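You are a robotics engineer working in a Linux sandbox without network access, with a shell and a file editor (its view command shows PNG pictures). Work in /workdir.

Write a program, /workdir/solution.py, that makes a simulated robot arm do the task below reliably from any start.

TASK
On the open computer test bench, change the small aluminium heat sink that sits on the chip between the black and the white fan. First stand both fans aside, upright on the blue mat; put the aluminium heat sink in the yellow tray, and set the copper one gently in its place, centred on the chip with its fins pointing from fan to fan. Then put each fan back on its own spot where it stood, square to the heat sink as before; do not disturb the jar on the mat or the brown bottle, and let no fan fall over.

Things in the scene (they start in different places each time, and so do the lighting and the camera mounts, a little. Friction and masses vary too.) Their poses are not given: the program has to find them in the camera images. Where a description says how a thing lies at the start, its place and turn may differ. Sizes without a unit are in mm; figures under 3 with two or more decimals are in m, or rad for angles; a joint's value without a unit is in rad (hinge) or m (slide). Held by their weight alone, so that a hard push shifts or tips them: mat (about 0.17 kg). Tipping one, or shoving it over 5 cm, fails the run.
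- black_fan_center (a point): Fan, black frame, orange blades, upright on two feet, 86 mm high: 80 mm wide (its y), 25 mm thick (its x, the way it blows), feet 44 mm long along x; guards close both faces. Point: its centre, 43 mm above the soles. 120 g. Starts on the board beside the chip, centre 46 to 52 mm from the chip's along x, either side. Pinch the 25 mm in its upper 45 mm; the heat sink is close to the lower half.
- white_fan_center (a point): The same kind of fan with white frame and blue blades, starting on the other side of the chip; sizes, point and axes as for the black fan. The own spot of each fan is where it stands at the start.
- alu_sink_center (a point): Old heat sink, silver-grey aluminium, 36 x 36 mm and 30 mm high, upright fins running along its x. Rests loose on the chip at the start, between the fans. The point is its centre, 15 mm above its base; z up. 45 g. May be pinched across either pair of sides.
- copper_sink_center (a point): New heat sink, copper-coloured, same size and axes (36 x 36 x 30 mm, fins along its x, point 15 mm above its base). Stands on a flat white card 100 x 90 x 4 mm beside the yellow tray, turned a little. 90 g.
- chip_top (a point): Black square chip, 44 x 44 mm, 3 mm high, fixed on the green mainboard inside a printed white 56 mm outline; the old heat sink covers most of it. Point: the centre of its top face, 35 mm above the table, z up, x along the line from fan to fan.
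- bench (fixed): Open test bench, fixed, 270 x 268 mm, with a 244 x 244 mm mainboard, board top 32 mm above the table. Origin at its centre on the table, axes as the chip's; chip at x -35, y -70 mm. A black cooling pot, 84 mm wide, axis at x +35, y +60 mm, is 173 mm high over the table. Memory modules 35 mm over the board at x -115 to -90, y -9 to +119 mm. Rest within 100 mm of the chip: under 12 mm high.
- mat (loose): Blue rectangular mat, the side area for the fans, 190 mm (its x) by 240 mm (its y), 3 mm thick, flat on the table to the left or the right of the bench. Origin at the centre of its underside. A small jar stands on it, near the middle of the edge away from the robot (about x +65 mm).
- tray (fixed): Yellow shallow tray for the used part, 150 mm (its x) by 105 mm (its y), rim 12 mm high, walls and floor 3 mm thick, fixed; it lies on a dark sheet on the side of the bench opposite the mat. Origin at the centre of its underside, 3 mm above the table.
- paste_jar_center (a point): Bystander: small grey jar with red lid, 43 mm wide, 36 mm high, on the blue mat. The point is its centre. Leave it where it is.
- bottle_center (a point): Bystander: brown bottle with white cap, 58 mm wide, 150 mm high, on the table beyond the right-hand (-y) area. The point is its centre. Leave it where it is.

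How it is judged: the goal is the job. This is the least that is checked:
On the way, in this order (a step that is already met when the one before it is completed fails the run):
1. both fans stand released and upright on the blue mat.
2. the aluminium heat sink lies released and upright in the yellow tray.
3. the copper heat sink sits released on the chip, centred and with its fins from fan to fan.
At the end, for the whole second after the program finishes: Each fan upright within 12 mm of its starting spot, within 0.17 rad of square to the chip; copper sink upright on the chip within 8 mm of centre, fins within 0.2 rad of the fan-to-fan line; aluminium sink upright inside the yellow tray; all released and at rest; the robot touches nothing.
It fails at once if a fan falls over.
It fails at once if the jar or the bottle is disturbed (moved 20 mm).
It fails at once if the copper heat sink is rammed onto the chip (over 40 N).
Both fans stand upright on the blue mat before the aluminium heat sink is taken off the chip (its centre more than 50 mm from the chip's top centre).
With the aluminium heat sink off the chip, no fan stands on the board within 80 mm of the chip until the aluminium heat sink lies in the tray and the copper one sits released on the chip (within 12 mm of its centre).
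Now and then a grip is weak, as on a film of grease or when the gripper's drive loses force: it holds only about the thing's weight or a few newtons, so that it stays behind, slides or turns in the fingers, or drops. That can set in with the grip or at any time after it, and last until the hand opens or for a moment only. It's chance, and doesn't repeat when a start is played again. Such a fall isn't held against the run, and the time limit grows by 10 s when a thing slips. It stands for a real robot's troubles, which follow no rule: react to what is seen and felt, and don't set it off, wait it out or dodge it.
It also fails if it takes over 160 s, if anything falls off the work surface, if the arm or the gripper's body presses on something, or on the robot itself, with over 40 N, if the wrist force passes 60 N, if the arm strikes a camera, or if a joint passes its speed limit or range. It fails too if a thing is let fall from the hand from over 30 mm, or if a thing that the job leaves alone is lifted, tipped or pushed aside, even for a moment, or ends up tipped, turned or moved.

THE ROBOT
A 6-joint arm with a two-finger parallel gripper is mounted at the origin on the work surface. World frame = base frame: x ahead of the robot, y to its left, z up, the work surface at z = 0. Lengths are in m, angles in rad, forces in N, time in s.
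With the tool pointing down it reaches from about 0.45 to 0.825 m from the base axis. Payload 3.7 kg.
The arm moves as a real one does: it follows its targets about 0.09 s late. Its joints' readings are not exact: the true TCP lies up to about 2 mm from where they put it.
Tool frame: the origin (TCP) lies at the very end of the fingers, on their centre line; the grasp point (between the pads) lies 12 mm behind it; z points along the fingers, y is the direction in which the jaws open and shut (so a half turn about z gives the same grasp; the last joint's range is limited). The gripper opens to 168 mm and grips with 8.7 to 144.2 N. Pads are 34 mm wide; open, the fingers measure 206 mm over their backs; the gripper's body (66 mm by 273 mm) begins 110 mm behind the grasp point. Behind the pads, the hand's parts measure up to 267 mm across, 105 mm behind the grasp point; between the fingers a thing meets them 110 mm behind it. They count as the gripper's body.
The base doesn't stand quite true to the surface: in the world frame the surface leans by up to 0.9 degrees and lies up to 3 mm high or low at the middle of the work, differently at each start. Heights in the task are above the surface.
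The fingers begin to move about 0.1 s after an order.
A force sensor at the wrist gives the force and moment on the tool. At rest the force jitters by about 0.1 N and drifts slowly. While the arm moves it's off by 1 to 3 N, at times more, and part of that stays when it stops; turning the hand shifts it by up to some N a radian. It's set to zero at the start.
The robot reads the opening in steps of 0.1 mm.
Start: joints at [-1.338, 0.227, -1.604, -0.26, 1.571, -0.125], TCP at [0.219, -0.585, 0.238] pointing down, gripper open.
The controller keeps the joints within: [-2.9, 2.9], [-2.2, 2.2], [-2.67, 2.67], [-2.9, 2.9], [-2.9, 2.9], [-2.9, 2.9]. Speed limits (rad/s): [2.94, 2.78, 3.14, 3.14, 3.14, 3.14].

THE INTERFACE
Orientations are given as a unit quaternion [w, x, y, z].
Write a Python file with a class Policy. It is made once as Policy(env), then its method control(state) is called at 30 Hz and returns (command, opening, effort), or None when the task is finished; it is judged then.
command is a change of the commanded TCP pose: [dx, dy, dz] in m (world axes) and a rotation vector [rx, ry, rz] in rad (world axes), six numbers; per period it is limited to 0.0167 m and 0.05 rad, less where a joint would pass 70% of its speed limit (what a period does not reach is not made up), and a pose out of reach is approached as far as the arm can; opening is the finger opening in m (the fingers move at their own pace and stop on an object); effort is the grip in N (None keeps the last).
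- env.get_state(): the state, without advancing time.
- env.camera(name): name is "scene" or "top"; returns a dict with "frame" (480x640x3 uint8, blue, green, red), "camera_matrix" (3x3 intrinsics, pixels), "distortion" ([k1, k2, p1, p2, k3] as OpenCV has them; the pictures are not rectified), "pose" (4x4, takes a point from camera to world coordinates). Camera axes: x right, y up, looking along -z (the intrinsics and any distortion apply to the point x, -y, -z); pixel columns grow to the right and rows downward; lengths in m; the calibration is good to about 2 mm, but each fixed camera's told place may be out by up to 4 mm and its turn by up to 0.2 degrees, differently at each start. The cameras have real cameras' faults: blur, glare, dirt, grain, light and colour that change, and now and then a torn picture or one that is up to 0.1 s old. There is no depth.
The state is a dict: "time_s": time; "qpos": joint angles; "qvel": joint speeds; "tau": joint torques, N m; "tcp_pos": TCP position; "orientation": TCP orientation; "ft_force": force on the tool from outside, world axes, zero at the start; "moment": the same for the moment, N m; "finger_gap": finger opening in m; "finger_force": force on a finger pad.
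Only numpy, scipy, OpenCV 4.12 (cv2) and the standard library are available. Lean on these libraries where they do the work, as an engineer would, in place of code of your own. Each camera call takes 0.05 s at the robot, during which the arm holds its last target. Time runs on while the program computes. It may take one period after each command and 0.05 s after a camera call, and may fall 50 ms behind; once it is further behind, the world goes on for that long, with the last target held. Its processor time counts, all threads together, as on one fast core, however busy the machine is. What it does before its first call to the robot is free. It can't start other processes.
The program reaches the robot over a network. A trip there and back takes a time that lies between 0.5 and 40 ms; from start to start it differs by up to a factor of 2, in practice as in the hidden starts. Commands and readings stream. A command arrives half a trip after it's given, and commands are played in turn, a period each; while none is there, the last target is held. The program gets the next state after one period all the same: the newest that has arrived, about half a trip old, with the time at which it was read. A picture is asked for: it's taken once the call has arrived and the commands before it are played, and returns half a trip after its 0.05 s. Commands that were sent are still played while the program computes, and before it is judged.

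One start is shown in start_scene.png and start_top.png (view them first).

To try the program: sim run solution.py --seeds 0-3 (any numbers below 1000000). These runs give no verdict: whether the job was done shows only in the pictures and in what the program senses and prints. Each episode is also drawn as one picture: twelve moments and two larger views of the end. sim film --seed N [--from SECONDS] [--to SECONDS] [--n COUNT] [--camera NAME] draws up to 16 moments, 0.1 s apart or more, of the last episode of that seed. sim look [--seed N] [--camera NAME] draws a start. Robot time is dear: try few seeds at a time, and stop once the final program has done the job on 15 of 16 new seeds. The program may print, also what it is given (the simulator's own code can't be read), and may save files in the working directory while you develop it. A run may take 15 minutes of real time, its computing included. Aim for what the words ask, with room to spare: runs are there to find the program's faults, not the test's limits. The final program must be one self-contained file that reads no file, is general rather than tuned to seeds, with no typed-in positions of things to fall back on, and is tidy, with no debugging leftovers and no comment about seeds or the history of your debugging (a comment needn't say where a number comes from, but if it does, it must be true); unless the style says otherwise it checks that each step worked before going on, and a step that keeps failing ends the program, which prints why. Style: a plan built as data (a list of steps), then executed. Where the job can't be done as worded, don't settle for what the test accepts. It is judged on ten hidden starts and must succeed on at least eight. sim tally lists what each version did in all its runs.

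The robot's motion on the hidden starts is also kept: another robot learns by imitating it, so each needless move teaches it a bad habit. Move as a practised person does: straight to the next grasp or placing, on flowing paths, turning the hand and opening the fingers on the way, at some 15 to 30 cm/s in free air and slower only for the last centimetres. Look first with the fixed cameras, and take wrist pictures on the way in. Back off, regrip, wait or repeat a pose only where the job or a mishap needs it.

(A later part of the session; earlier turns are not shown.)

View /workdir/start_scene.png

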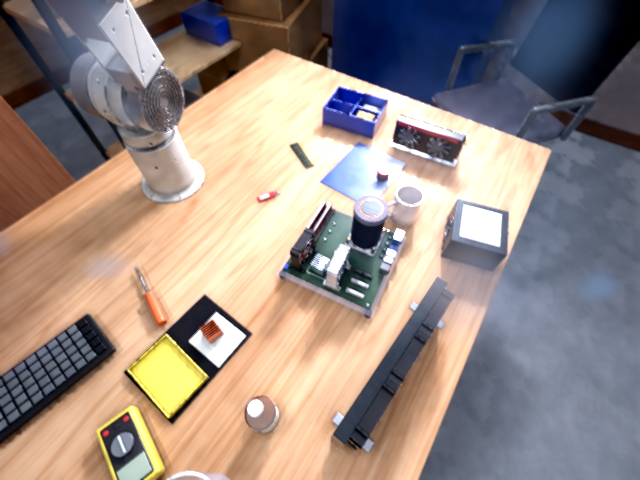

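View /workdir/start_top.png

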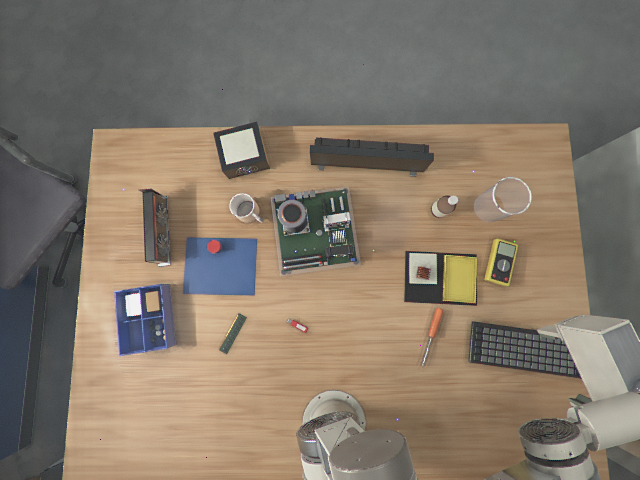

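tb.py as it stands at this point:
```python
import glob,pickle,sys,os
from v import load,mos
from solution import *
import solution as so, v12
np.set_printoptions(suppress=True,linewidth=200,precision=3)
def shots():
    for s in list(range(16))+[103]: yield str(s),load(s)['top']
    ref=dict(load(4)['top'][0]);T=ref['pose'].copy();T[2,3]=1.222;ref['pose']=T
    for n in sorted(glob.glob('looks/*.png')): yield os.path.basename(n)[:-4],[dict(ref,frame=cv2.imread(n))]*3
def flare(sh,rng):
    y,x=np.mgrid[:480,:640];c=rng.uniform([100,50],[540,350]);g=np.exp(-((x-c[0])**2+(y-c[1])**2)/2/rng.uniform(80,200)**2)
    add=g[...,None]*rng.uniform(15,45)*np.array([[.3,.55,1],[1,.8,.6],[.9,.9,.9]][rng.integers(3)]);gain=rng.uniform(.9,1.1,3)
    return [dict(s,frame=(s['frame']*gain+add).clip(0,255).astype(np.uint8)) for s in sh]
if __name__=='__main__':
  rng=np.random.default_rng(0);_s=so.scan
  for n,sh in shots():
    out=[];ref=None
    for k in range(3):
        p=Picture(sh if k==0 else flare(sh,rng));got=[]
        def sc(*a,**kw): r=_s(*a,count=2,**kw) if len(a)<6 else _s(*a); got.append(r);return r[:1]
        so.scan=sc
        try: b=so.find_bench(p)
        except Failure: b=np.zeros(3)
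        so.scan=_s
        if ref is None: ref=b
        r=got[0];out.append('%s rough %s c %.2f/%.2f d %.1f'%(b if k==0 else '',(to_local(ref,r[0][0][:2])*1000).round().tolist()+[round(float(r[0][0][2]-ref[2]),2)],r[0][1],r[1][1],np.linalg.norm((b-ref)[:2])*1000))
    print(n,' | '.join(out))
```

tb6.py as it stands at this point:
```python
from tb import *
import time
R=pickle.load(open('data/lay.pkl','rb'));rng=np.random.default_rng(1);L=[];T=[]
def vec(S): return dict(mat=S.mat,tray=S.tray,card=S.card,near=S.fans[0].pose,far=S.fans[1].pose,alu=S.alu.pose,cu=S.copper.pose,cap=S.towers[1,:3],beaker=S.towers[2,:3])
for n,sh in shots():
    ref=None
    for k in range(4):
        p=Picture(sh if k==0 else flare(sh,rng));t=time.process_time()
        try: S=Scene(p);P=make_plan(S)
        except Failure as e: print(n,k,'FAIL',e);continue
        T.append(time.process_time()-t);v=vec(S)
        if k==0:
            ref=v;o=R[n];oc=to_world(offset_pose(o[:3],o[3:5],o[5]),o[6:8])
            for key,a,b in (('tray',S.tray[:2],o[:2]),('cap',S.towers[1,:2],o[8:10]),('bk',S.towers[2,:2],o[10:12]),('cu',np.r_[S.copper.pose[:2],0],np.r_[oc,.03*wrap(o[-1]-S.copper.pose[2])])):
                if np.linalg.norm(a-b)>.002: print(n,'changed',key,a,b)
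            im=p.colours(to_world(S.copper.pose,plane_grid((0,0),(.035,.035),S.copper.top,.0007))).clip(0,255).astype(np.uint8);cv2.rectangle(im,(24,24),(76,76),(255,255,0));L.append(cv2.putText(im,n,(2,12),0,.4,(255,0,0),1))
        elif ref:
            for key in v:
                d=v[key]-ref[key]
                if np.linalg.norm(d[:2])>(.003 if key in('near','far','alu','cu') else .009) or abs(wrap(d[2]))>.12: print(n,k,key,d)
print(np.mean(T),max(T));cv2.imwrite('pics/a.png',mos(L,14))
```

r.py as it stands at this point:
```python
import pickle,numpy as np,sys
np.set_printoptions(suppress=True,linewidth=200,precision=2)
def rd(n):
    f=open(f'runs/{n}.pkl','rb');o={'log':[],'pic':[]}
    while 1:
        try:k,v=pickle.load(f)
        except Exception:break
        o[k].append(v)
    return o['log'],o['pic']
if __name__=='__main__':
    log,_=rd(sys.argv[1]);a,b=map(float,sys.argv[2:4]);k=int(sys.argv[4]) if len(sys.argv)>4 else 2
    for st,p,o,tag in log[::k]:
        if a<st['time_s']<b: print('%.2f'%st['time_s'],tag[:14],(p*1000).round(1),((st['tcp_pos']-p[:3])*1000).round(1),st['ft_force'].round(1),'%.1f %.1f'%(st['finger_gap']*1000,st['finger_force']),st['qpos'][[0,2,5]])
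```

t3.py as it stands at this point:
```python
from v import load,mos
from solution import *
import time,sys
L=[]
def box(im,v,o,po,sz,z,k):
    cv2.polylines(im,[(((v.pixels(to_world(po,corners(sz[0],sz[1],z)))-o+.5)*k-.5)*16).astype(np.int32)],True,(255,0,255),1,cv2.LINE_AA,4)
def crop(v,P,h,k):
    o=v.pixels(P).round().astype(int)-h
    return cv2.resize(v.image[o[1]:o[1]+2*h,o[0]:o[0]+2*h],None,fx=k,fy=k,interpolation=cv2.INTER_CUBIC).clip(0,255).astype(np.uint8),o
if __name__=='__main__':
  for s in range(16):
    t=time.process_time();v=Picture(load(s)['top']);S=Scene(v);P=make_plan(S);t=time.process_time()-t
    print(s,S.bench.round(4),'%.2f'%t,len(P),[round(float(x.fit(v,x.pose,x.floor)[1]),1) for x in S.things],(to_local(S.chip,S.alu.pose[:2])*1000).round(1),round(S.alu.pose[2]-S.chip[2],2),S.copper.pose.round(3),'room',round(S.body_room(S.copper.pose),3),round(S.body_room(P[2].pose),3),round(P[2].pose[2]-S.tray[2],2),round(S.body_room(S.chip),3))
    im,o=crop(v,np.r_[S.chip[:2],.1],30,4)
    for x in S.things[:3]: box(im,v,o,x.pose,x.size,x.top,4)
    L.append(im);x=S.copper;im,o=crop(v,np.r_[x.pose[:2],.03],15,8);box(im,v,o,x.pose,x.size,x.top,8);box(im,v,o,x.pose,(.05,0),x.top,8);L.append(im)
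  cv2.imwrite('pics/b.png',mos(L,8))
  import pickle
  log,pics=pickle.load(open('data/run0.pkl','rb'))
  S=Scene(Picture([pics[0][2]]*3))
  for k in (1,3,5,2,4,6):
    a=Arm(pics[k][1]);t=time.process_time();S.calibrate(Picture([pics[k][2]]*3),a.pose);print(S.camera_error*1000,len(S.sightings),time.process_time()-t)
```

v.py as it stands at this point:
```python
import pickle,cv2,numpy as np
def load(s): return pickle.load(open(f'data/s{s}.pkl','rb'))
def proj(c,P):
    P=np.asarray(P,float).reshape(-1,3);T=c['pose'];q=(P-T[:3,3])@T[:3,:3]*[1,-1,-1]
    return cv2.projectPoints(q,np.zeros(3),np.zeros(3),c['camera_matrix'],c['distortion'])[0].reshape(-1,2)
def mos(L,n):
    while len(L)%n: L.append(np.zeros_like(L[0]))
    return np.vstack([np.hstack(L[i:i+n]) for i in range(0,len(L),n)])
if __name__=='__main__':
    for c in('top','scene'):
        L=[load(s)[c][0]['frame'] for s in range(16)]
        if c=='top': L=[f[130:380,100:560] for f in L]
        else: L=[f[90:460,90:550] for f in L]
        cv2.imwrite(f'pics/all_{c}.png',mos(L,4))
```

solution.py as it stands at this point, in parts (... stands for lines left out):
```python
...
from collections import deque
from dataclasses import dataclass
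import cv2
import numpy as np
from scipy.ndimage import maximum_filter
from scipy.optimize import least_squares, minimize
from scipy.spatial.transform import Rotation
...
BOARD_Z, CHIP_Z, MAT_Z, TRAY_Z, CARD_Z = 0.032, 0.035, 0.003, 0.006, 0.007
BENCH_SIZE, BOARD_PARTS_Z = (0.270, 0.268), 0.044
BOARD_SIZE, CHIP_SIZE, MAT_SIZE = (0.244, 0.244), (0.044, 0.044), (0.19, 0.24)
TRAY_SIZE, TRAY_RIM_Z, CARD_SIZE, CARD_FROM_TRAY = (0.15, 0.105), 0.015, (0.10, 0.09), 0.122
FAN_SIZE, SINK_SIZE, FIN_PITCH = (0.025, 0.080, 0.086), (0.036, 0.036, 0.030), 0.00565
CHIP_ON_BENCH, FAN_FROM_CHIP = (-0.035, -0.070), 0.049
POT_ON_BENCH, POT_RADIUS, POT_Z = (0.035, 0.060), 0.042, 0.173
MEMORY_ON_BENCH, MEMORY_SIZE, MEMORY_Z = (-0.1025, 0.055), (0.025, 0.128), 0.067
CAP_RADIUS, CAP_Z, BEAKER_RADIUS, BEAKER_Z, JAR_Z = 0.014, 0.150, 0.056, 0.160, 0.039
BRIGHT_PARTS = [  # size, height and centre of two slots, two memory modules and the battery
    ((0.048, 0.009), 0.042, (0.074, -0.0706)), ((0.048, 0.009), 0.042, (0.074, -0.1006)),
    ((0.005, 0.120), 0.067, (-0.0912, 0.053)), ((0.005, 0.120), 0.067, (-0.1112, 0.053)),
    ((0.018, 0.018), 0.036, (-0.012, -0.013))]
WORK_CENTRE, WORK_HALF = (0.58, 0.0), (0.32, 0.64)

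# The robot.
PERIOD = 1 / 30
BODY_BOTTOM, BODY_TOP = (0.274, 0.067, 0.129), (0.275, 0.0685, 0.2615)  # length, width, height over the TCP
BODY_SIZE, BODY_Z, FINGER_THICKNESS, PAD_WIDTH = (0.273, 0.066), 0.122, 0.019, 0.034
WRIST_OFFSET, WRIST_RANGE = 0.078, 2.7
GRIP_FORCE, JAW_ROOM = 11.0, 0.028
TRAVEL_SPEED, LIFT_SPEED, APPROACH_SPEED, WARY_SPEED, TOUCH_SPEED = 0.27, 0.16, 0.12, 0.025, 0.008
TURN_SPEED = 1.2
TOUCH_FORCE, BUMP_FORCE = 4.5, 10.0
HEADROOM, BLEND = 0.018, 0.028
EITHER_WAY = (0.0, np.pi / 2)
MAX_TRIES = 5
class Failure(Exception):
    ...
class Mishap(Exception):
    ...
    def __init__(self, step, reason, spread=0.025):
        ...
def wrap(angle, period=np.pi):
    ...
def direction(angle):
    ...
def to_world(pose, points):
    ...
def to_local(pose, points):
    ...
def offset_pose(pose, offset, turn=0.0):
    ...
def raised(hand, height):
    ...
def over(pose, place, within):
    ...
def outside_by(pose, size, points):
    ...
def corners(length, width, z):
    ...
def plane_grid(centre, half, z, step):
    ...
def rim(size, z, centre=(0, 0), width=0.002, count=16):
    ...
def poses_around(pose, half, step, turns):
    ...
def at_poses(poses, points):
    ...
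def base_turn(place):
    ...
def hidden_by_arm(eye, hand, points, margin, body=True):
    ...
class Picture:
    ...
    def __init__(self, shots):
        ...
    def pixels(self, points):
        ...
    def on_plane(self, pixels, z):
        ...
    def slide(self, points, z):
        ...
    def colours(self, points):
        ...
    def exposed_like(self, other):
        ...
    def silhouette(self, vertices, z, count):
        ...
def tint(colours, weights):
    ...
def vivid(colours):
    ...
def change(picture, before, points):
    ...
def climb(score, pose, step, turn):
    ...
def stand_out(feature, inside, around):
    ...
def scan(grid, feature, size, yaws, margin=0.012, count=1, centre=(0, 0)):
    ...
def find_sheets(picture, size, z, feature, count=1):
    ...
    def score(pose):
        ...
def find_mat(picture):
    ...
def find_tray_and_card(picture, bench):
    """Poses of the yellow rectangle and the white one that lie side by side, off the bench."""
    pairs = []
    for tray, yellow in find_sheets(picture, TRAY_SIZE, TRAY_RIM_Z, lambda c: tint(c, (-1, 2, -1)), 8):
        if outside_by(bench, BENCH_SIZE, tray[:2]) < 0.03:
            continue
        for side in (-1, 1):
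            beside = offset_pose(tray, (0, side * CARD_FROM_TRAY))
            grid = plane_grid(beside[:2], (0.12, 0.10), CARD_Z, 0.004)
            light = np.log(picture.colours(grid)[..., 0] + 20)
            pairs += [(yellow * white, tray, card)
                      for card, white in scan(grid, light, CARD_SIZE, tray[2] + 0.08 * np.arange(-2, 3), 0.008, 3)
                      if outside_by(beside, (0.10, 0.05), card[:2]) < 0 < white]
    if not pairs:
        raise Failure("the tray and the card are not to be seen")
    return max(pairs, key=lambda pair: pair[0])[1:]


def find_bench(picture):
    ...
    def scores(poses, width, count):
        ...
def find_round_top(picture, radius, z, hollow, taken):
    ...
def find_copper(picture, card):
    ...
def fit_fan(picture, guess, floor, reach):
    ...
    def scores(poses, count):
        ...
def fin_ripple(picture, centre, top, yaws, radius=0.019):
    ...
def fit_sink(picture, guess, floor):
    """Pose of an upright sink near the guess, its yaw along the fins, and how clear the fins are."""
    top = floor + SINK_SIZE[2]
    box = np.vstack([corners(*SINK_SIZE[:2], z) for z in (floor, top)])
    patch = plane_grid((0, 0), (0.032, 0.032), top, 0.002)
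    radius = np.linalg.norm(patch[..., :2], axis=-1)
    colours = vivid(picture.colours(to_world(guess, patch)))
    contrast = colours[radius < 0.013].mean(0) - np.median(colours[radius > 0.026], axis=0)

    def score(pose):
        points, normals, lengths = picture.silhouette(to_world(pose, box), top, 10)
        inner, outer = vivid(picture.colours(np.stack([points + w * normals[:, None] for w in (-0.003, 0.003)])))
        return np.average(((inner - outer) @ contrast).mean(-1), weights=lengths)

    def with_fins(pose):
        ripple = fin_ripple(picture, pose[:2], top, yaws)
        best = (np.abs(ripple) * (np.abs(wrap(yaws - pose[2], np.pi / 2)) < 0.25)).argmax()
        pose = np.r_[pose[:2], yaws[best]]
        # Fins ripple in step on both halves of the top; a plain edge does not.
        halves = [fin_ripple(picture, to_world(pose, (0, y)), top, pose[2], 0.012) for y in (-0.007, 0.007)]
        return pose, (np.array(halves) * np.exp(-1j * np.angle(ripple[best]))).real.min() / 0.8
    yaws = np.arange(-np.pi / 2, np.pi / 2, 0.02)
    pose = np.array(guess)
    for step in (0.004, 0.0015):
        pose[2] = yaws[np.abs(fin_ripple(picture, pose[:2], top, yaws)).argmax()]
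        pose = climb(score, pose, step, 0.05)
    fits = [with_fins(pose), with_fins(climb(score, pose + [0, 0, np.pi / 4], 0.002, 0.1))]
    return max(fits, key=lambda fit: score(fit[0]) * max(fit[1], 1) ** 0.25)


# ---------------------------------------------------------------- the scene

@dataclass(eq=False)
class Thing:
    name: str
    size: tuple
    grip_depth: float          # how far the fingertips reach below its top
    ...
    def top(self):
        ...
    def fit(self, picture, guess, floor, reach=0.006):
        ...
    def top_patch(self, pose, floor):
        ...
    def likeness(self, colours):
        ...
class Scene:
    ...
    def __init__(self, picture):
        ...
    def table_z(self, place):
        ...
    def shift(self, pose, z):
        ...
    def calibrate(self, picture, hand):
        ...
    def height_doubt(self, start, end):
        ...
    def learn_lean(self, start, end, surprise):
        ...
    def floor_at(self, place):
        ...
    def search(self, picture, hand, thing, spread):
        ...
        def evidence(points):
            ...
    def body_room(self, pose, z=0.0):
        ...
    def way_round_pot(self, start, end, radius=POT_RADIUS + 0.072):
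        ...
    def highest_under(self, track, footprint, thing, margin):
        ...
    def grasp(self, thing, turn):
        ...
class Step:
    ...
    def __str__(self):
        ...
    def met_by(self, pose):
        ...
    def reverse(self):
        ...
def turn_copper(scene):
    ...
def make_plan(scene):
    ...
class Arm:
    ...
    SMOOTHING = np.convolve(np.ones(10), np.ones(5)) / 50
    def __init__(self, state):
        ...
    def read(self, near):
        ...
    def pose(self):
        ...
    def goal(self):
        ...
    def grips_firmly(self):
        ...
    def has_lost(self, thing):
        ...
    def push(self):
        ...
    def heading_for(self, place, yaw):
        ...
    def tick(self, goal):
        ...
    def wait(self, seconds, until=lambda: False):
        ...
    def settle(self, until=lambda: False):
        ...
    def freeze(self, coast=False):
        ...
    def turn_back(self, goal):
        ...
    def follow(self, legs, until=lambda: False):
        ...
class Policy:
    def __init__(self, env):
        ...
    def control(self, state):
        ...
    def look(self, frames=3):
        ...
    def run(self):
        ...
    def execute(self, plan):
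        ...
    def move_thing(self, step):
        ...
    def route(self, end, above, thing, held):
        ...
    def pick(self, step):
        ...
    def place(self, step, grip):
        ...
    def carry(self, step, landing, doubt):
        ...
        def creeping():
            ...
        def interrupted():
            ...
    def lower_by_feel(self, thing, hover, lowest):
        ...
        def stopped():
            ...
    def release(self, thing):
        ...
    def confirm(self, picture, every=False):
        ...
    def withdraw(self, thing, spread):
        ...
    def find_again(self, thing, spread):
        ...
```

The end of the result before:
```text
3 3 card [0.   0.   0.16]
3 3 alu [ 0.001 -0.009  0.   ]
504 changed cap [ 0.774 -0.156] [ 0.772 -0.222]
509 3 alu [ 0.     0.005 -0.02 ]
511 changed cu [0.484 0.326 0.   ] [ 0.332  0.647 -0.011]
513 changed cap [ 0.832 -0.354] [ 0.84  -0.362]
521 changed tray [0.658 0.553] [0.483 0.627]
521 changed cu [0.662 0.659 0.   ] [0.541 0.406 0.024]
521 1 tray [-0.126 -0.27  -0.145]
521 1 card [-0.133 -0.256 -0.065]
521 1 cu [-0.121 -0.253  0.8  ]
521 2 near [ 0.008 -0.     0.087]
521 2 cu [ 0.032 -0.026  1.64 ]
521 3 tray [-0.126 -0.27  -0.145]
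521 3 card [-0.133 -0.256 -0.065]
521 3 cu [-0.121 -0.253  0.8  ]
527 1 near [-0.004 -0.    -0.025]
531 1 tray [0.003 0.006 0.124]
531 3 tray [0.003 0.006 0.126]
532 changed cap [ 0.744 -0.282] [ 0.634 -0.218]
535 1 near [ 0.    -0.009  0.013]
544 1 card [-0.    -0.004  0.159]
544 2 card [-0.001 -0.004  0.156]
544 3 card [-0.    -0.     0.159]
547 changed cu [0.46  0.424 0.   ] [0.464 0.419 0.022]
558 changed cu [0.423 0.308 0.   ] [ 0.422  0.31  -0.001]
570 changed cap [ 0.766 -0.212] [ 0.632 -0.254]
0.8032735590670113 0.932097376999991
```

```bash
cd /workdir && cat > tb7.py <<'E'
from tb import *
D=dict(shots())
p=Picture(D['547']);S=Scene(p);g=find_copper(p,S.card);print(g)
_c=so.climb
def c(score,pose,a,b): r=_c(score,pose,a,b);print('  climb',pose,'->',r,score(r));return r
so.climb=c;print(fit_sink(p,g,CARD_Z));so.climb=_c
yaws=np.arange(-np.pi/2,np.pi/2,.02)
for pos in (g[:2],[.464,.419]):
    r=np.abs(fin_ripple(p,np.array(pos),.037,yaws));print([(round(y,2),round(x,1)) for y,x in zip(yaws[::4].tolist(),r[::4].tolist())])
im,=[p.colours(plane_grid(g[:2],(.05,.05),.037,.0003)).clip(0,255).astype(np.uint8)[::-1,::-1]];cv2.imwrite('pics/a.png',im)
p=Picture(D['521'])
for tray,y in find_sheets(p, TRAY_SIZE, TRAY_RIM_Z, lambda c: tint(c, (-1, 2, -1)), 8):
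    print(tray,y)
    for side in (-1,1):
            beside = offset_pose(tray, (0, side * CARD_FROM_TRAY))
            grid = plane_grid(beside[:2], (0.12, 0.10), CARD_Z, 0.004)
            light = np.log(p.colours(grid)[..., 0] + 20)
            print('    ',[(card,white) for card, white in scan(grid, light, CARD_SIZE, tray[2] + 0.08 * np.arange(-2, 3), 0.008, 3) if outside_by(beside, (0.10, 0.05), card[:2]) < 0 < white])
E
python3 tb7.py
```

View /workdir/pics/a.png

```text
[0.456 0.419 0.   ]
  climb [ 0.456  0.419 -0.971] -> [ 0.459  0.423 -0.472] 25227.345975333596
  climb [0.459 0.423 0.029] -> [ 0.46   0.423 -0.471] 25353.94985083531
  climb [0.46  0.423 0.314] -> [0.46  0.424 1.095] 25405.357940952257
(array([ 0.46 ,  0.424, -0.711]), np.float64(-0.5704340613958512))
[(-1.57, 0.6), (-1.49, 0.2), (-1.41, 0.2), (-1.33, 0.2), (-1.25, 0.3), (-1.17, 0.8), (-1.09, 1.0), (-1.01, 1.4), (-0.93, 1.3), (-0.85, 0.4), (-0.77, 0.2), (-0.69, 0.1), (-0.61, 0.1), (-0.53, 0.3), (-0.45, 0.7), (-0.37, 0.8), (-0.29, 0.7), (-0.21, 0.6), (-0.13, 0.9), (-0.05, 1.2), (0.03, 1.2), (0.11, 1.0), (0.19, 0.6), (0.27, 0.2), (0.35, 0.0), (0.43, 0.2), (0.51, 0.4), (0.59, 0.7), (0.67, 0.7), (0.75, 0.4), (0.83, 0.2), (0.91, 0.7), (0.99, 0.8), (1.07, 1.1), (1.15, 1.1), (1.23, 0.3), (1.31, 0.9), (1.39, 0.6), (1.47, 0.5), (1.55, 0.7)]
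[(-1.57, 0.4), (-1.49, 0.2), (-1.41, 0.5), (-1.33, 0.4), (-1.25, 0.7), (-1.17, 0.9), (-1.09, 1.2), (-1.01, 1.6), (-0.93, 1.4), (-0.85, 0.9), (-0.77, 1.0), (-0.69, 1.0), (-0.61, 0.5), (-0.53, 0.1), (-0.45, 0.4), (-0.37, 0.4), (-0.29, 0.4), (-0.21, 0.5), (-0.13, 0.3), (-0.05, 1.1), (0.03, 1.7), (0.11, 1.2), (0.19, 0.3), (0.27, 0.3), (0.35, 0.1), (0.43, 0.3), (0.51, 0.1), (0.59, 0.4), (0.67, 0.5), (0.75, 0.5), (0.83, 0.6), (0.91, 0.9), (0.99, 1.7), (1.07, 1.5), (1.15, 0.8), (1.23, 1.4), (1.31, 1.5), (1.39, 0.8), (1.47, 0.4), (1.55, 0.5)]
[0.483 0.627 0.14 ] 0.058905236
     []
     []
[0.612 0.06  0.015] 0.05171735
     []
     []
[0.532 0.283 0.017] 0.048653424
     []
     [(array([0.546, 0.405, 0.017]), np.float32(0.2467333))]
[0.315 0.615 0.13 ] 0.04684339
     []
     []
[0.606 0.126 0.039] 0.045455195
     [(array([ 0.615, -0.02 , -0.121]), np.float32(0.35130626))]
     []
[0.661 0.032 0.038] 0.044369455
     []
     []
[0.658 0.553 0.162] 0.039838947
     []
     [(array([0.679, 0.661, 0.082]), np.float32(0.3644737)), (array([0.639, 0.657, 0.162]), np.float32(0.2617736))]
[0.635 0.55  0.136] 0.039012816
     []
     [(array([0.634, 0.655, 0.136]), np.float32(0.2649435))]
```

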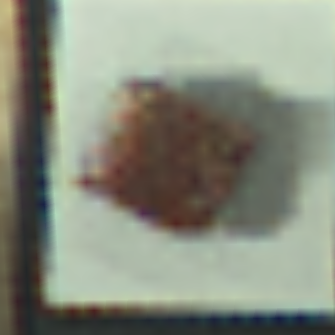

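```bash
cd /workdir && python3 - <<'E'
s=open('solution.py').read();o=open('v12.py').read()
def rep(a,b):
    global s
    assert s.count(a)==1,a
    s=s.replace(a,b)
end='# ---------------------------------------------------------------- the scene'
s=s[:s.index('\n    def with_fins')]+o[o.index('    pose = np.array(guess)\n    yaws'):o.index(end)]+s[s.index(end):]
rep("(np.abs(wrap(yaws - pose[2], np.pi / 2)) < 0.25)).argmax()","np.exp(-(wrap(yaws - pose[2], np.pi / 2) / 0.2) ** 4)).argmax()")
rep("tray[:2]) < 0.03:","tray[:2]) < 0.03 or np.hypot(*tray[:2]) > REACH:")
rep("side by side, off the bench.","side by side, off the bench and within reach.")
rep("WRIST_OFFSET, WRIST_RANGE = 0.078, 2.7","REACH, WRIST_OFFSET, WRIST_RANGE = 0.825, 0.078, 2.7")
open('solution.py','w').write(s)
E
python3 tb6.py; python3 - <<'E'
from tb import *
r=[]
for n,sh in shots():
    p=Picture(sh);S=Scene(p);r.append((round(float(S.copper.fit(p,S.copper.pose,CARD_Z)[1]),1),n,len(make_plan(S))))
print(sorted(r)[:14],sum(x[2]==7 for x in r))
E
```

```text
3 3 card [0.   0.   0.16]
504 changed cap [ 0.774 -0.156] [ 0.772 -0.222]
511 changed cu [0.484 0.326 0.   ] [ 0.332  0.647 -0.011]
513 changed cap [ 0.832 -0.354] [ 0.84  -0.362]
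521 changed tray [0.532 0.283] [0.483 0.627]
521 2 near [ 0.008 -0.     0.087]
527 1 near [-0.004 -0.    -0.025]
531 1 tray [0.003 0.006 0.124]
531 3 tray [0.003 0.006 0.126]
532 changed cap [ 0.744 -0.282] [ 0.634 -0.218]
535 1 near [ 0.    -0.009  0.013]
544 1 card [-0.    -0.004  0.159]
544 2 card [-0.001 -0.004  0.156]
544 3 card [-0.    -0.     0.159]
547 changed cu [0.46  0.423 0.   ] [ 0.464  0.419 -0.03 ]
547 1 cu [ 0.004 -0.004 -1.   ]
547 2 cu [ 0.004 -0.004 -1.   ]
547 3 cu [ 0.004 -0.004 -1.   ]
570 changed cap [ 0.766 -0.212] [ 0.632 -0.254]
0.7109546878350514 0.7991374879999853
[(0.7, '547', 6), (0.7, '558', 6), (1.5, '511', 6), (2.0, '550', 6), (2.2, '521', 6), (2.3, '549', 6), (2.4, '552', 6), (2.5, '523', 6), (2.6, '530', 6), (2.6, '541', 6), (2.7, '103', 7), (3.0, '510', 6), (3.2, '553', 6), (3.5, '565', 6)] 5
```

```bash
cd /workdir && python3 - <<'E'
s=open('solution.py').read()
a='''        pose[2] = yaws[np.abs(fin_ripple(picture, pose[:2], top, yaws)).argmax()]
        pose = climb(score, pose, step, 0.05)
'''
assert a in s
s=s.replace(a,'''        strength = np.abs(fin_ripple(picture, pose[:2], top, yaws))
        starts = [yaws[strength.argmax()]] if strength.max() > 2.5 else np.arange(3) * np.pi / 6   # faint: try all
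        pose = max((climb(score, np.r_[pose[:2], yaw], step, 0.05) for yaw in starts), key=score)
''')
open('solution.py','w').write(s)
E
python3 tb6.py; awk 'length>120{print FNR}' solution.py; cat ts.py | head -30; python3 ts.py 2>&1 | tail -15
```

View /workdir/pics/a.png

```text
3 3 card [0.   0.   0.16]
504 changed cap [ 0.774 -0.156] [ 0.772 -0.222]
511 changed cu [0.484 0.326 0.   ] [ 0.332  0.647 -0.011]
513 changed cap [ 0.832 -0.354] [ 0.84  -0.362]
521 changed tray [0.532 0.283] [0.483 0.627]
521 2 near [ 0.008 -0.     0.087]
527 1 near [-0.004 -0.    -0.025]
531 1 tray [0.003 0.006 0.124]
531 3 tray [0.003 0.006 0.126]
532 changed cap [ 0.744 -0.282] [ 0.634 -0.218]
535 1 near [ 0.    -0.009  0.013]
544 1 card [-0.    -0.004  0.159]
544 2 card [-0.001 -0.004  0.156]
544 3 card [-0.    -0.     0.159]
547 changed cu [0.46  0.423 0.   ] [ 0.464  0.419 -0.03 ]
570 changed cap [ 0.766 -0.212] [ 0.632 -0.254]
0.7042467400927838 0.9006658240000007
from an import *
import time
rng=np.random.default_rng(0);bad=0;tot=0;RT={}
for n in sorted(glob.glob('runs/*')):
    log,pics=rd(os.path.basename(n)[:-4]);S=Scene(Picture(pics[0][2]));P=make_plan(S)
    for k,steps in ((3,P[:2]),(-1,P[2:])):
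        v=Picture(pics[k][2]).exposed_like(S.first);h=Arm(pics[k][1]).pose
        for s in steps: s.thing.pose,s.thing.floor=s.pose,s.floor
        for s in steps:
            t=s.thing
            if 'turn' in s.where or hidden_by_arm(v.eye,h,np.r_[s.pose[:2],t.top],.04).any():continue
            RT.setdefault(t.name[-4:],[]).append(round(float(t.fit(v,s.pose,s.floor)[1]),1))
            t.pose=s.pose+np.r_[rng.uniform(-.08,.08,2),1];t0=time.process_time();ok=S.search(v,h,t,.12);e=t.pose-s.pose;tot+=1
            if not ok or np.linalg.norm(e[:2])>.008 or abs(wrap(e[2]))>.1: print(n,s,ok,e[:2]*1000,wrap(e[2]))
            t.pose,t.floor=s.pose,s.floor
print(tot,time.process_time()-t0,{k:sorted(v)[:8] for k,v in RT.items()})
for n,P in (('0.41214',(.5,.3)),):
    log,pics=rd('../drops/'+n);S=Scene(Picture(pics[0][2]))
    for s in make_plan(S)[:2]: s.thing.pose,s.thing.floor=s.pose,s.floor
    for _,st,sh in pics[4:]:
        if st['tcp_pos'][2]<.12: continue
        S.alu.pose=np.r_[P,0];print(n,S.search(Picture(sh).exposed_like(S.first),Arm(st).pose,S.alu,.2),S.alu.pose)
for n,nm,ks in (('0.42535',0,[2]),('0.45523',0,[2,3]),('0.43613',1,[2])):
    log,pics=rd('../drops/'+n)
    for k in ks:
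        S=Scene(Picture(pics[0][2]));t=S.fans[nm];p=t.pose;print(n,S.search(Picture(pics[k][2]).exposed_like(S.first),Arm(pics[k][1]).pose,t,.025),(t.pose-p)*1000)
runs/0.41011.pkl far fan to its own spot True [4.39 0.67] 0.11898658348332858
runs/0.41153.pkl copper sink to the chip False [ 36.74 -51.9 ] 1.0
runs/0.42426.pkl far fan to the mat True [23.9  23.02] -1.445045730673197
runs/0.44500.pkl far fan to the mat True [1.57 8.25] 0.01122934448508861
42 0.1134110530000001 {' fan': [1.4, 1.5, 1.8, 1.9, 1.9, 1.9, 1.9, 2.0], 'sink': [-0.1, 2.6, 7.8, 7.9, 10.0, 11.5, 12.6, 13.6]}
0.41214 False [0.5 0.3 0. ]
0.42535 True [  10.39  -25.62 1705.59]
0.45523 True [-7.47  4.4   1.07]
0.45523 True [-7.21  4.33  9.91]
0.43613 True [  15.93   19.41 3142.81]
```

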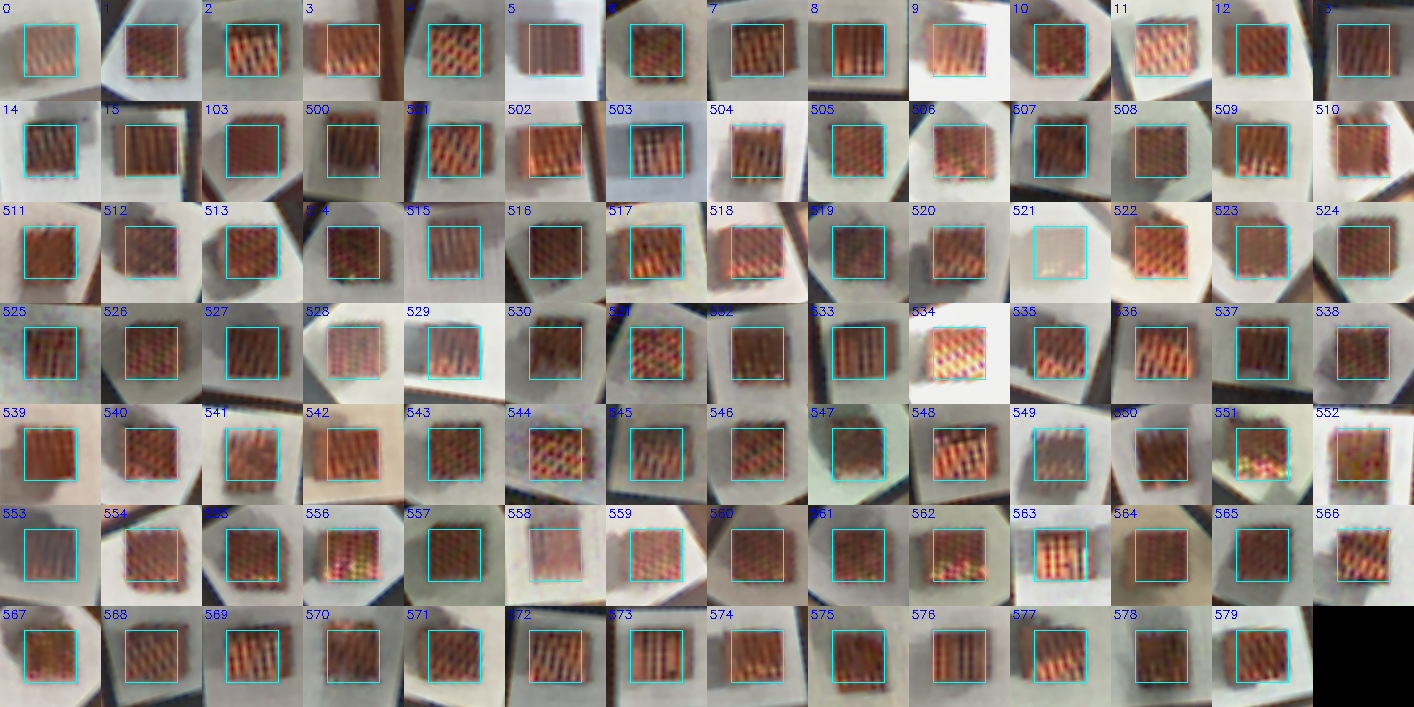

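```bash
cd /workdir && cat > q42.py <<'E'
from r import *
from t3 import *
log,pics=rd('0.41153');S=Scene(Picture(pics[0][2]));L=[]
for tag,st,sh in pics[-4:]:
    v=Picture(sh).exposed_like(S.first);q,r=S.copper.fit(v,S.chip,CHIP_Z);print(tag,(q-S.chip)*[1000,1000,1],r);L.append(crop(v,np.r_[S.chip[:2],.08],30,5)[0])
cv2.imwrite('pics/a.png',mos(L,4))
E
python3 q42.py
cat solution.py hook.py > dev.py; cat >> dev.py <<'E'
_mp=make_plan
def make_plan(S):
    S.copper.pose=S.copper.pose+[0,0,np.pi/2]; return _mp(S)
E
mv runs/* old/; sim run dev.py --seeds 100 | grep -v '  touch\|fan d'
```

View /workdir/pics/a.png

```text
pick copper sink to the chip [ 3.91 -0.61  1.46] -0.3090528537102493
pick far fan to its own spot [ 0.88 -1.51  0.  ] 1.7450469805189883
pick near fan to its own spot [ 1.17 -1.69  0.02] 1.397116897812228
place near fan to its own spot [ 1.75 -2.1   0.  ] -0.14523830935681722
seed 100: ran (60.73 s, 0.58 s of it while the program computed)
  peaks (forces smoothed over 0.04 s; joint_speed as a share of its limit): {'wrist_N': 13.68, 'joint_speed': 0.48}
  printed:
      dump /workdir/runs/0.45081.pkl
      fit aluminium sink d [ 0.2 -0.4] dyaw -0.02 rating 13.3
      fit copper sink d [ 2.  -2.4] dyaw -1.50 rating 1.7
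    30.7 s, copper sink to the chip: it is not seen where it should stand
      fit copper sink d [ 1.4 -2.1] dyaw -1.54 rating 1.9
      fit copper sink d [-2.2 -1.1] dyaw -0.09 rating 1.9
      fit copper sink d [-0.9  7.2] dyaw -0.73 rating 0.2
      fit copper sink d [-0.6  5. ] dyaw -1.55 rating 0.3
      fit copper sink d [0.2 2.5] dyaw 0.97 rating 1.0
      fit copper sink d [-0.3 -3.3] dyaw 0.02 rating 6.1
    Done: the heat sink is changed and both fans are back.
seed 100 drawn, picture: /workdir/pics/film_63_100.png
1 run
```

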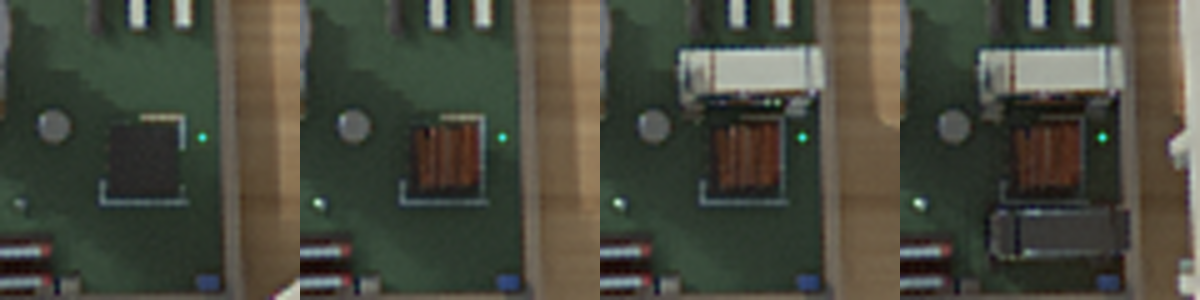

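View /workdir/pics/film_63_100.png

```bash
cd /workdir && sim run solution.py --seeds 103-107
```

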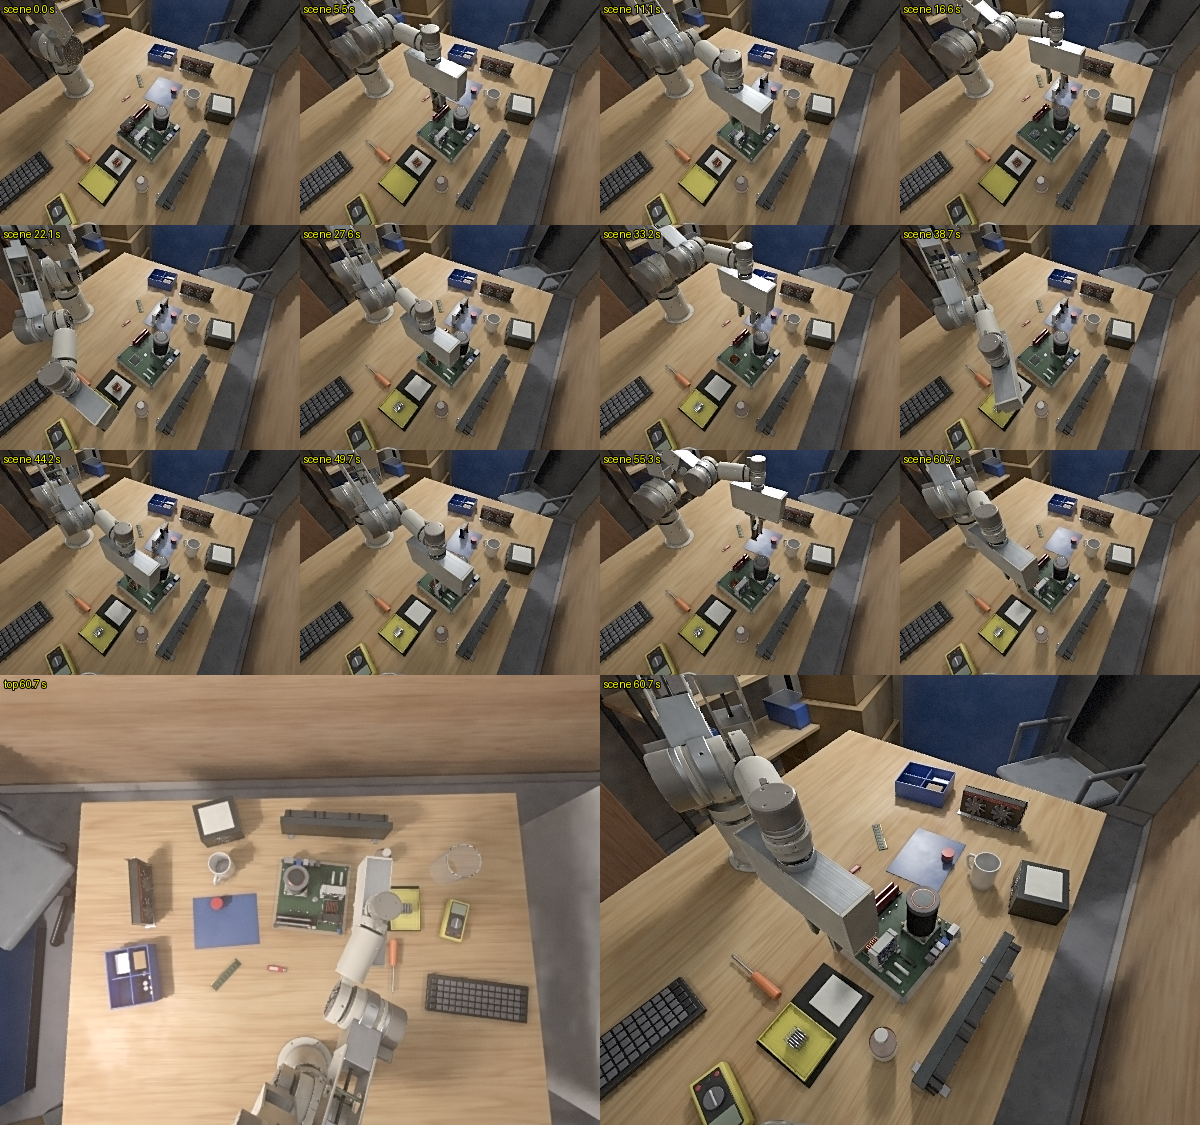

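```text
seed 103: ran (55.11 s, 0.59 s of it while the program computed)
  peaks (forces smoothed over 0.04 s; joint_speed as a share of its limit): {'wrist_N': 11.52, 'joint_speed': 0.43}
  printed:
    24.8 s, copper sink to a turn at which it can be reached: it slipped from the fingers
    Done: the heat sink is changed and both fans are back.
seed 104: ran (43.3 s, 0.32 s of it while the program computed)
  peaks (forces smoothed over 0.04 s; joint_speed as a share of its limit): {'wrist_N': 11.94, 'joint_speed': 0.3}
  printed:
    Done: the heat sink is changed and both fans are back.
seed 105: ran (41.27 s, 0.34 s of it while the program computed)
  peaks (forces smoothed over 0.04 s; joint_speed as a share of its limit): {'wrist_N': 14.54, 'joint_speed': 0.32}
  printed:
    Done: the heat sink is changed and both fans are back.
seed 106: ran (44.12 s, 0.31 s of it while the program computed)
  peaks (forces smoothed over 0.04 s; joint_speed as a share of its limit): {'wrist_N': 14.06, 'joint_speed': 0.26}
  printed:
    Done: the heat sink is changed and both fans are back.
seed 107: ran (40.58 s, 0.29 s of it while the program computed)
  peaks (forces smoothed over 0.04 s; joint_speed as a share of its limit): {'wrist_N': 13.58, 'joint_speed': 0.22}
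  printed:
    Done: the heat sink is changed and both fans are back.
seed 103 drawn, picture: /workdir/pics/film_68_103.png
seed 104 drawn, picture: /workdir/pics/film_68_104.png
seed 105 drawn, picture: /workdir/pics/film_68_105.png
seed 106 drawn, picture: /workdir/pics/film_68_106.png
seed 107 drawn, picture: /workdir/pics/film_68_107.png
5 run
```

```bash
cd /workdir && sim run solution.py --seeds 108-111 | grep -v drawn; sim run solution.py --seeds 112-115 | grep -v drawn; sim tally | tail -4
```

```text
seed 108: ran (45.76 s, 0.28 s of it while the program computed)
  peaks (forces smoothed over 0.04 s; joint_speed as a share of its limit): {'wrist_N': 12.46, 'joint_speed': 0.43}
  printed:
    Done: the heat sink is changed and both fans are back.
seed 109: ran (45.07 s, 0.29 s of it while the program computed)
  peaks (forces smoothed over 0.04 s; joint_speed as a share of its limit): {'wrist_N': 14.82, 'joint_speed': 0.27}
  printed:
    Done: the heat sink is changed and both fans are back.
seed 110: ran (43.83 s, 0.32 s of it while the program computed)
  peaks (forces smoothed over 0.04 s; joint_speed as a share of its limit): {'wrist_N': 11.24, 'joint_speed': 0.43}
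  printed:
    Done: the heat sink is changed and both fans are back.
seed 111: ran (45.09 s, 0.3 s of it while the program computed)
  peaks (forces smoothed over 0.04 s; joint_speed as a share of its limit): {'wrist_N': 16.08, 'joint_speed': 0.34}
  printed:
    Done: the heat sink is changed and both fans are back.
4 run
seed 112: ran (41.54 s, 0.3 s of it while the program computed)
  peaks (forces smoothed over 0.04 s; joint_speed as a share of its limit): {'wrist_N': 12.82, 'joint_speed': 0.3}
  printed:
    Done: the heat sink is changed and both fans are back.
seed 113: ran (43.06 s, 0.28 s of it while the program computed)
  peaks (forces smoothed over 0.04 s; joint_speed as a share of its limit): {'wrist_N': 12.34, 'joint_speed': 0.35}
  printed:
    Done: the heat sink is changed and both fans are back.
seed 114: ran (39.95 s, 0.29 s of it while the program computed)
  peaks (forces smoothed over 0.04 s; joint_speed as a share of its limit): {'wrist_N': 10.32, 'joint_speed': 0.28}
  printed:
    Done: the heat sink is changed and both fans are back.
seed 115: ran (43.86 s, 0.33 s of it while the program computed)
  peaks (forces smoothed over 0.04 s; joint_speed as a share of its limit): {'wrist_N': 16.54, 'joint_speed': 0.5}
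  printed:
    Done: the heat sink is changed and both fans are back.
4 run
version 12, dev.py: 8 runs, on seeds 36-43; peak wrist force 16 N, highest fall 0 mm, largest shift of a thing to be left alone 5 mm
version 13, solution.py: 4 runs, on seeds 100-103; peak wrist force 13 N, highest fall 0 mm, largest shift of a thing to be left alone 3 mm
version 14, dev.py: 1 runs, on seeds 100; peak wrist force 14 N, highest fall 0 mm, largest shift of a thing to be left alone 3 mm
version 15, solution.py as it stands: 13 runs, on seeds 103-115; peak wrist force 16 N, highest fall 0 mm, largest shift of a thing to be left alone 5 mm
```

```bash
cd /workdir && sim run solution.py --seeds 116-119 | grep -v drawn; sim tally | tail -2; python3 - <<'E'
import cv2,glob
from v import mos
L=[]
for s in range(104,120):
    f=sorted(glob.glob(f'pics/film_*_{s}.png'))[-1];im=cv2.imread(f)[675:,:600][140:320,150:480]
    L.append(cv2.putText(cv2.resize(im,None,fx=1.5,fy=1.5,interpolation=cv2.INTER_CUBIC),str(s),(4,18),0,.6,(0,255,255),2))
cv2.imwrite('pics/a.png',mos(L,4))
E
```

View /workdir/pics/a.png

```text
seed 116: ran (42.11 s, 0.38 s of it while the program computed)
  peaks (forces smoothed over 0.04 s; joint_speed as a share of its limit): {'wrist_N': 13.78, 'joint_speed': 0.21}
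  printed:
    Done: the heat sink is changed and both fans are back.
seed 117: ran (43.3 s, 0.34 s of it while the program computed)
  peaks (forces smoothed over 0.04 s; joint_speed as a share of its limit): {'wrist_N': 11.4, 'joint_speed': 0.45}
  printed:
    18.2 s, aluminium sink to the tray: the grip went weak
    Done: the heat sink is changed and both fans are back.
seed 118: ran (47.29 s, 0.38 s of it while the program computed)
  peaks (forces smoothed over 0.04 s; joint_speed as a share of its limit): {'wrist_N': 11.57, 'joint_speed': 0.46}
  printed:
    20.9 s, aluminium sink to the tray: the grip went weak
    Done: the heat sink is changed and both fans are back.
seed 119: ran (43.72 s, 0.31 s of it while the program computed)
  peaks (forces smoothed over 0.04 s; joint_speed as a share of its limit): {'wrist_N': 11.01, 'joint_speed': 0.45}
  printed:
    Done: the heat sink is changed and both fans are back.
4 run
version 14, dev.py: 1 runs, on seeds 100; peak wrist force 14 N, highest fall 0 mm, largest shift of a thing to be left alone 3 mm
version 15, solution.py as it stands: 17 runs, on seeds 103-119; peak wrist force 16 N, highest fall 0 mm, largest shift of a thing to be left alone 5 mm
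```

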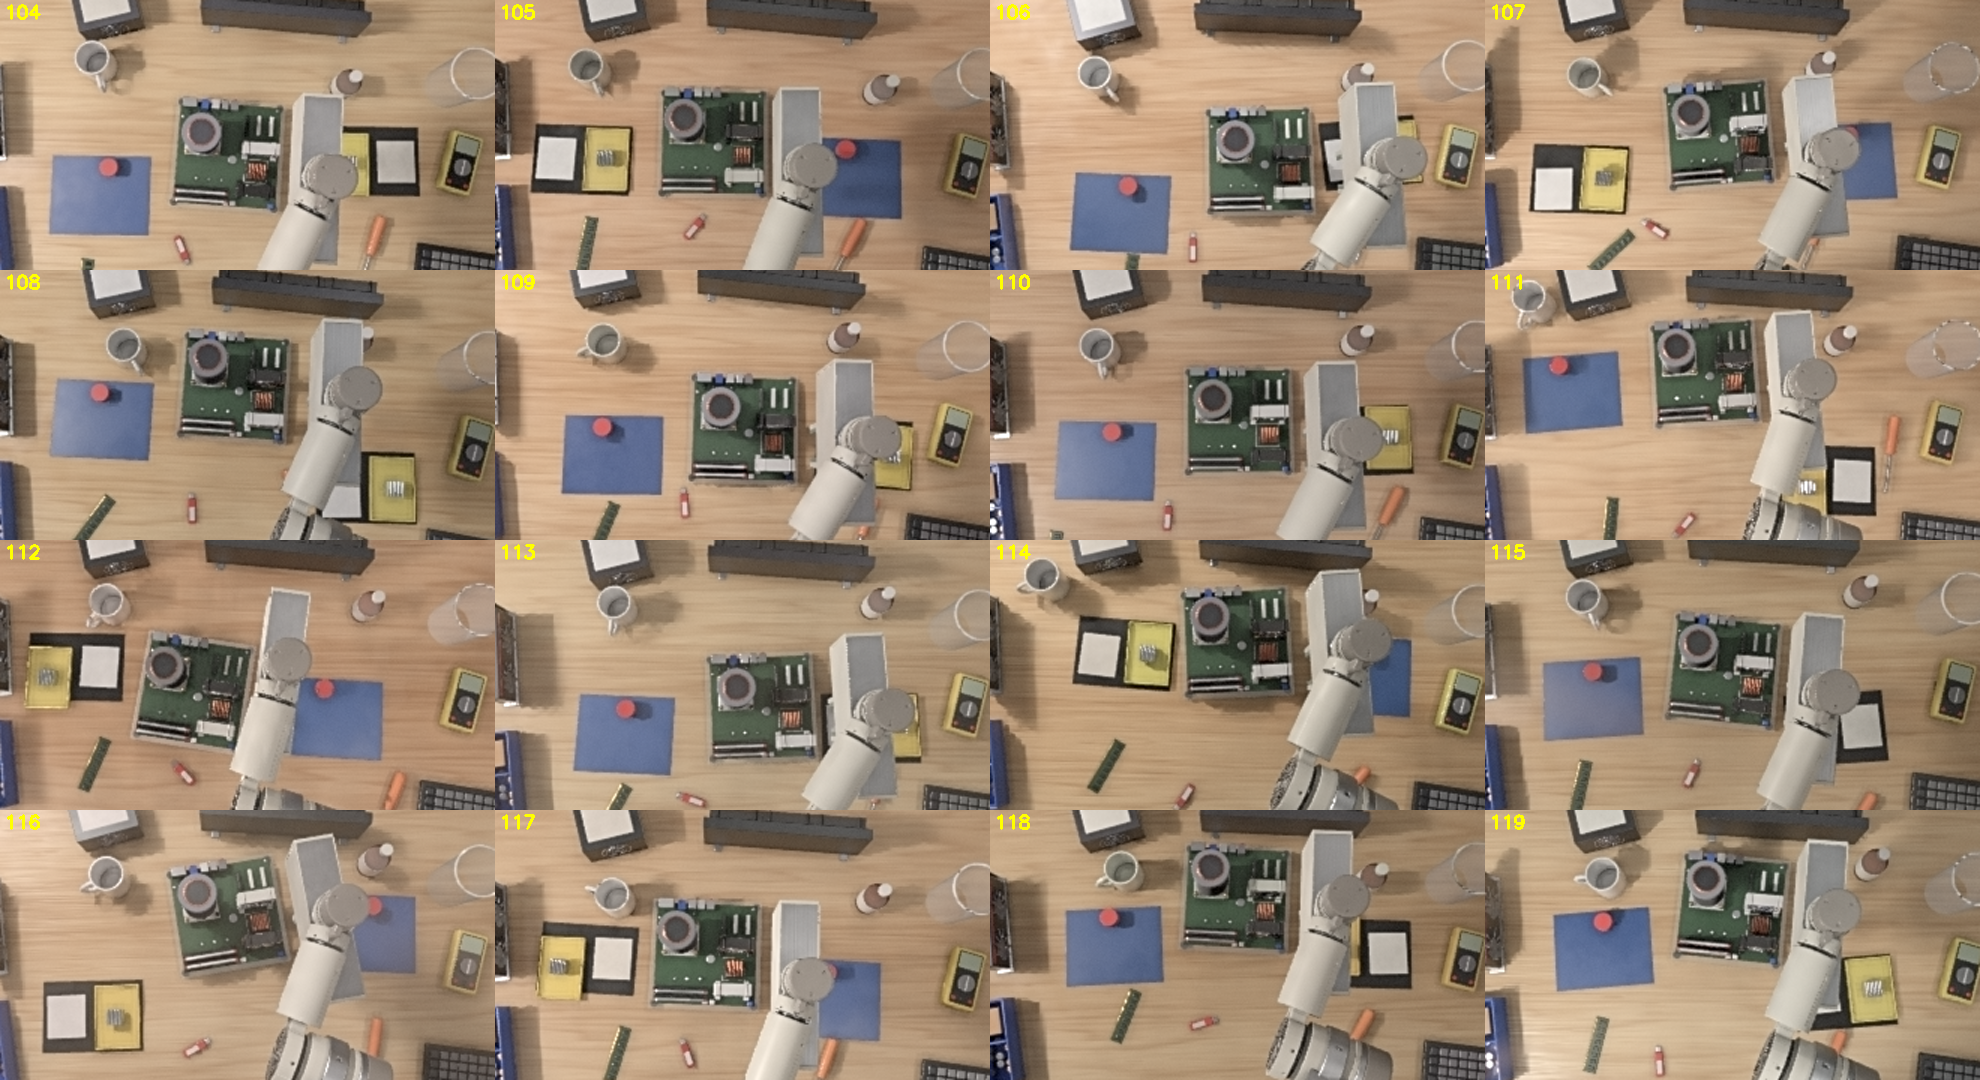

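```bash
cd /workdir && grep -niE 'seed|debug|open\(|pickle|imwrite' solution.py; grep -nE '^(import|from) |print\(' solution.py; awk 'length>120' solution.py | wc -l; for c in $(grep -oE '^[A-Z_, ]+ =' solution.py | tr -d '=,') $(grep -oP 'def \K\w+' solution.py); do [ $(grep -ow $c solution.py | wc -l) -lt 2 ] && echo once: $c; done; wc -l solution.py
```

```text
11:from collections import deque
12:from dataclasses import dataclass
14:import cv2
15:import numpy as np
16:from scipy.ndimage import maximum_filter
17:from scipy.optimize import least_squares, minimize
18:from scipy.spatial.transform import Rotation
734:            print("Done: the heat sink is changed and both fans are back.")
736:            print(f"Stopped: {failure}")
749:                print(f"{self.arm.state['time_s']:.1f} s, {mishap}")
755:                    print(f"{step}: the pictures are unclear; it was felt to stand, so the job goes on")
0
once: __str__
once: control
969 solution.py
```

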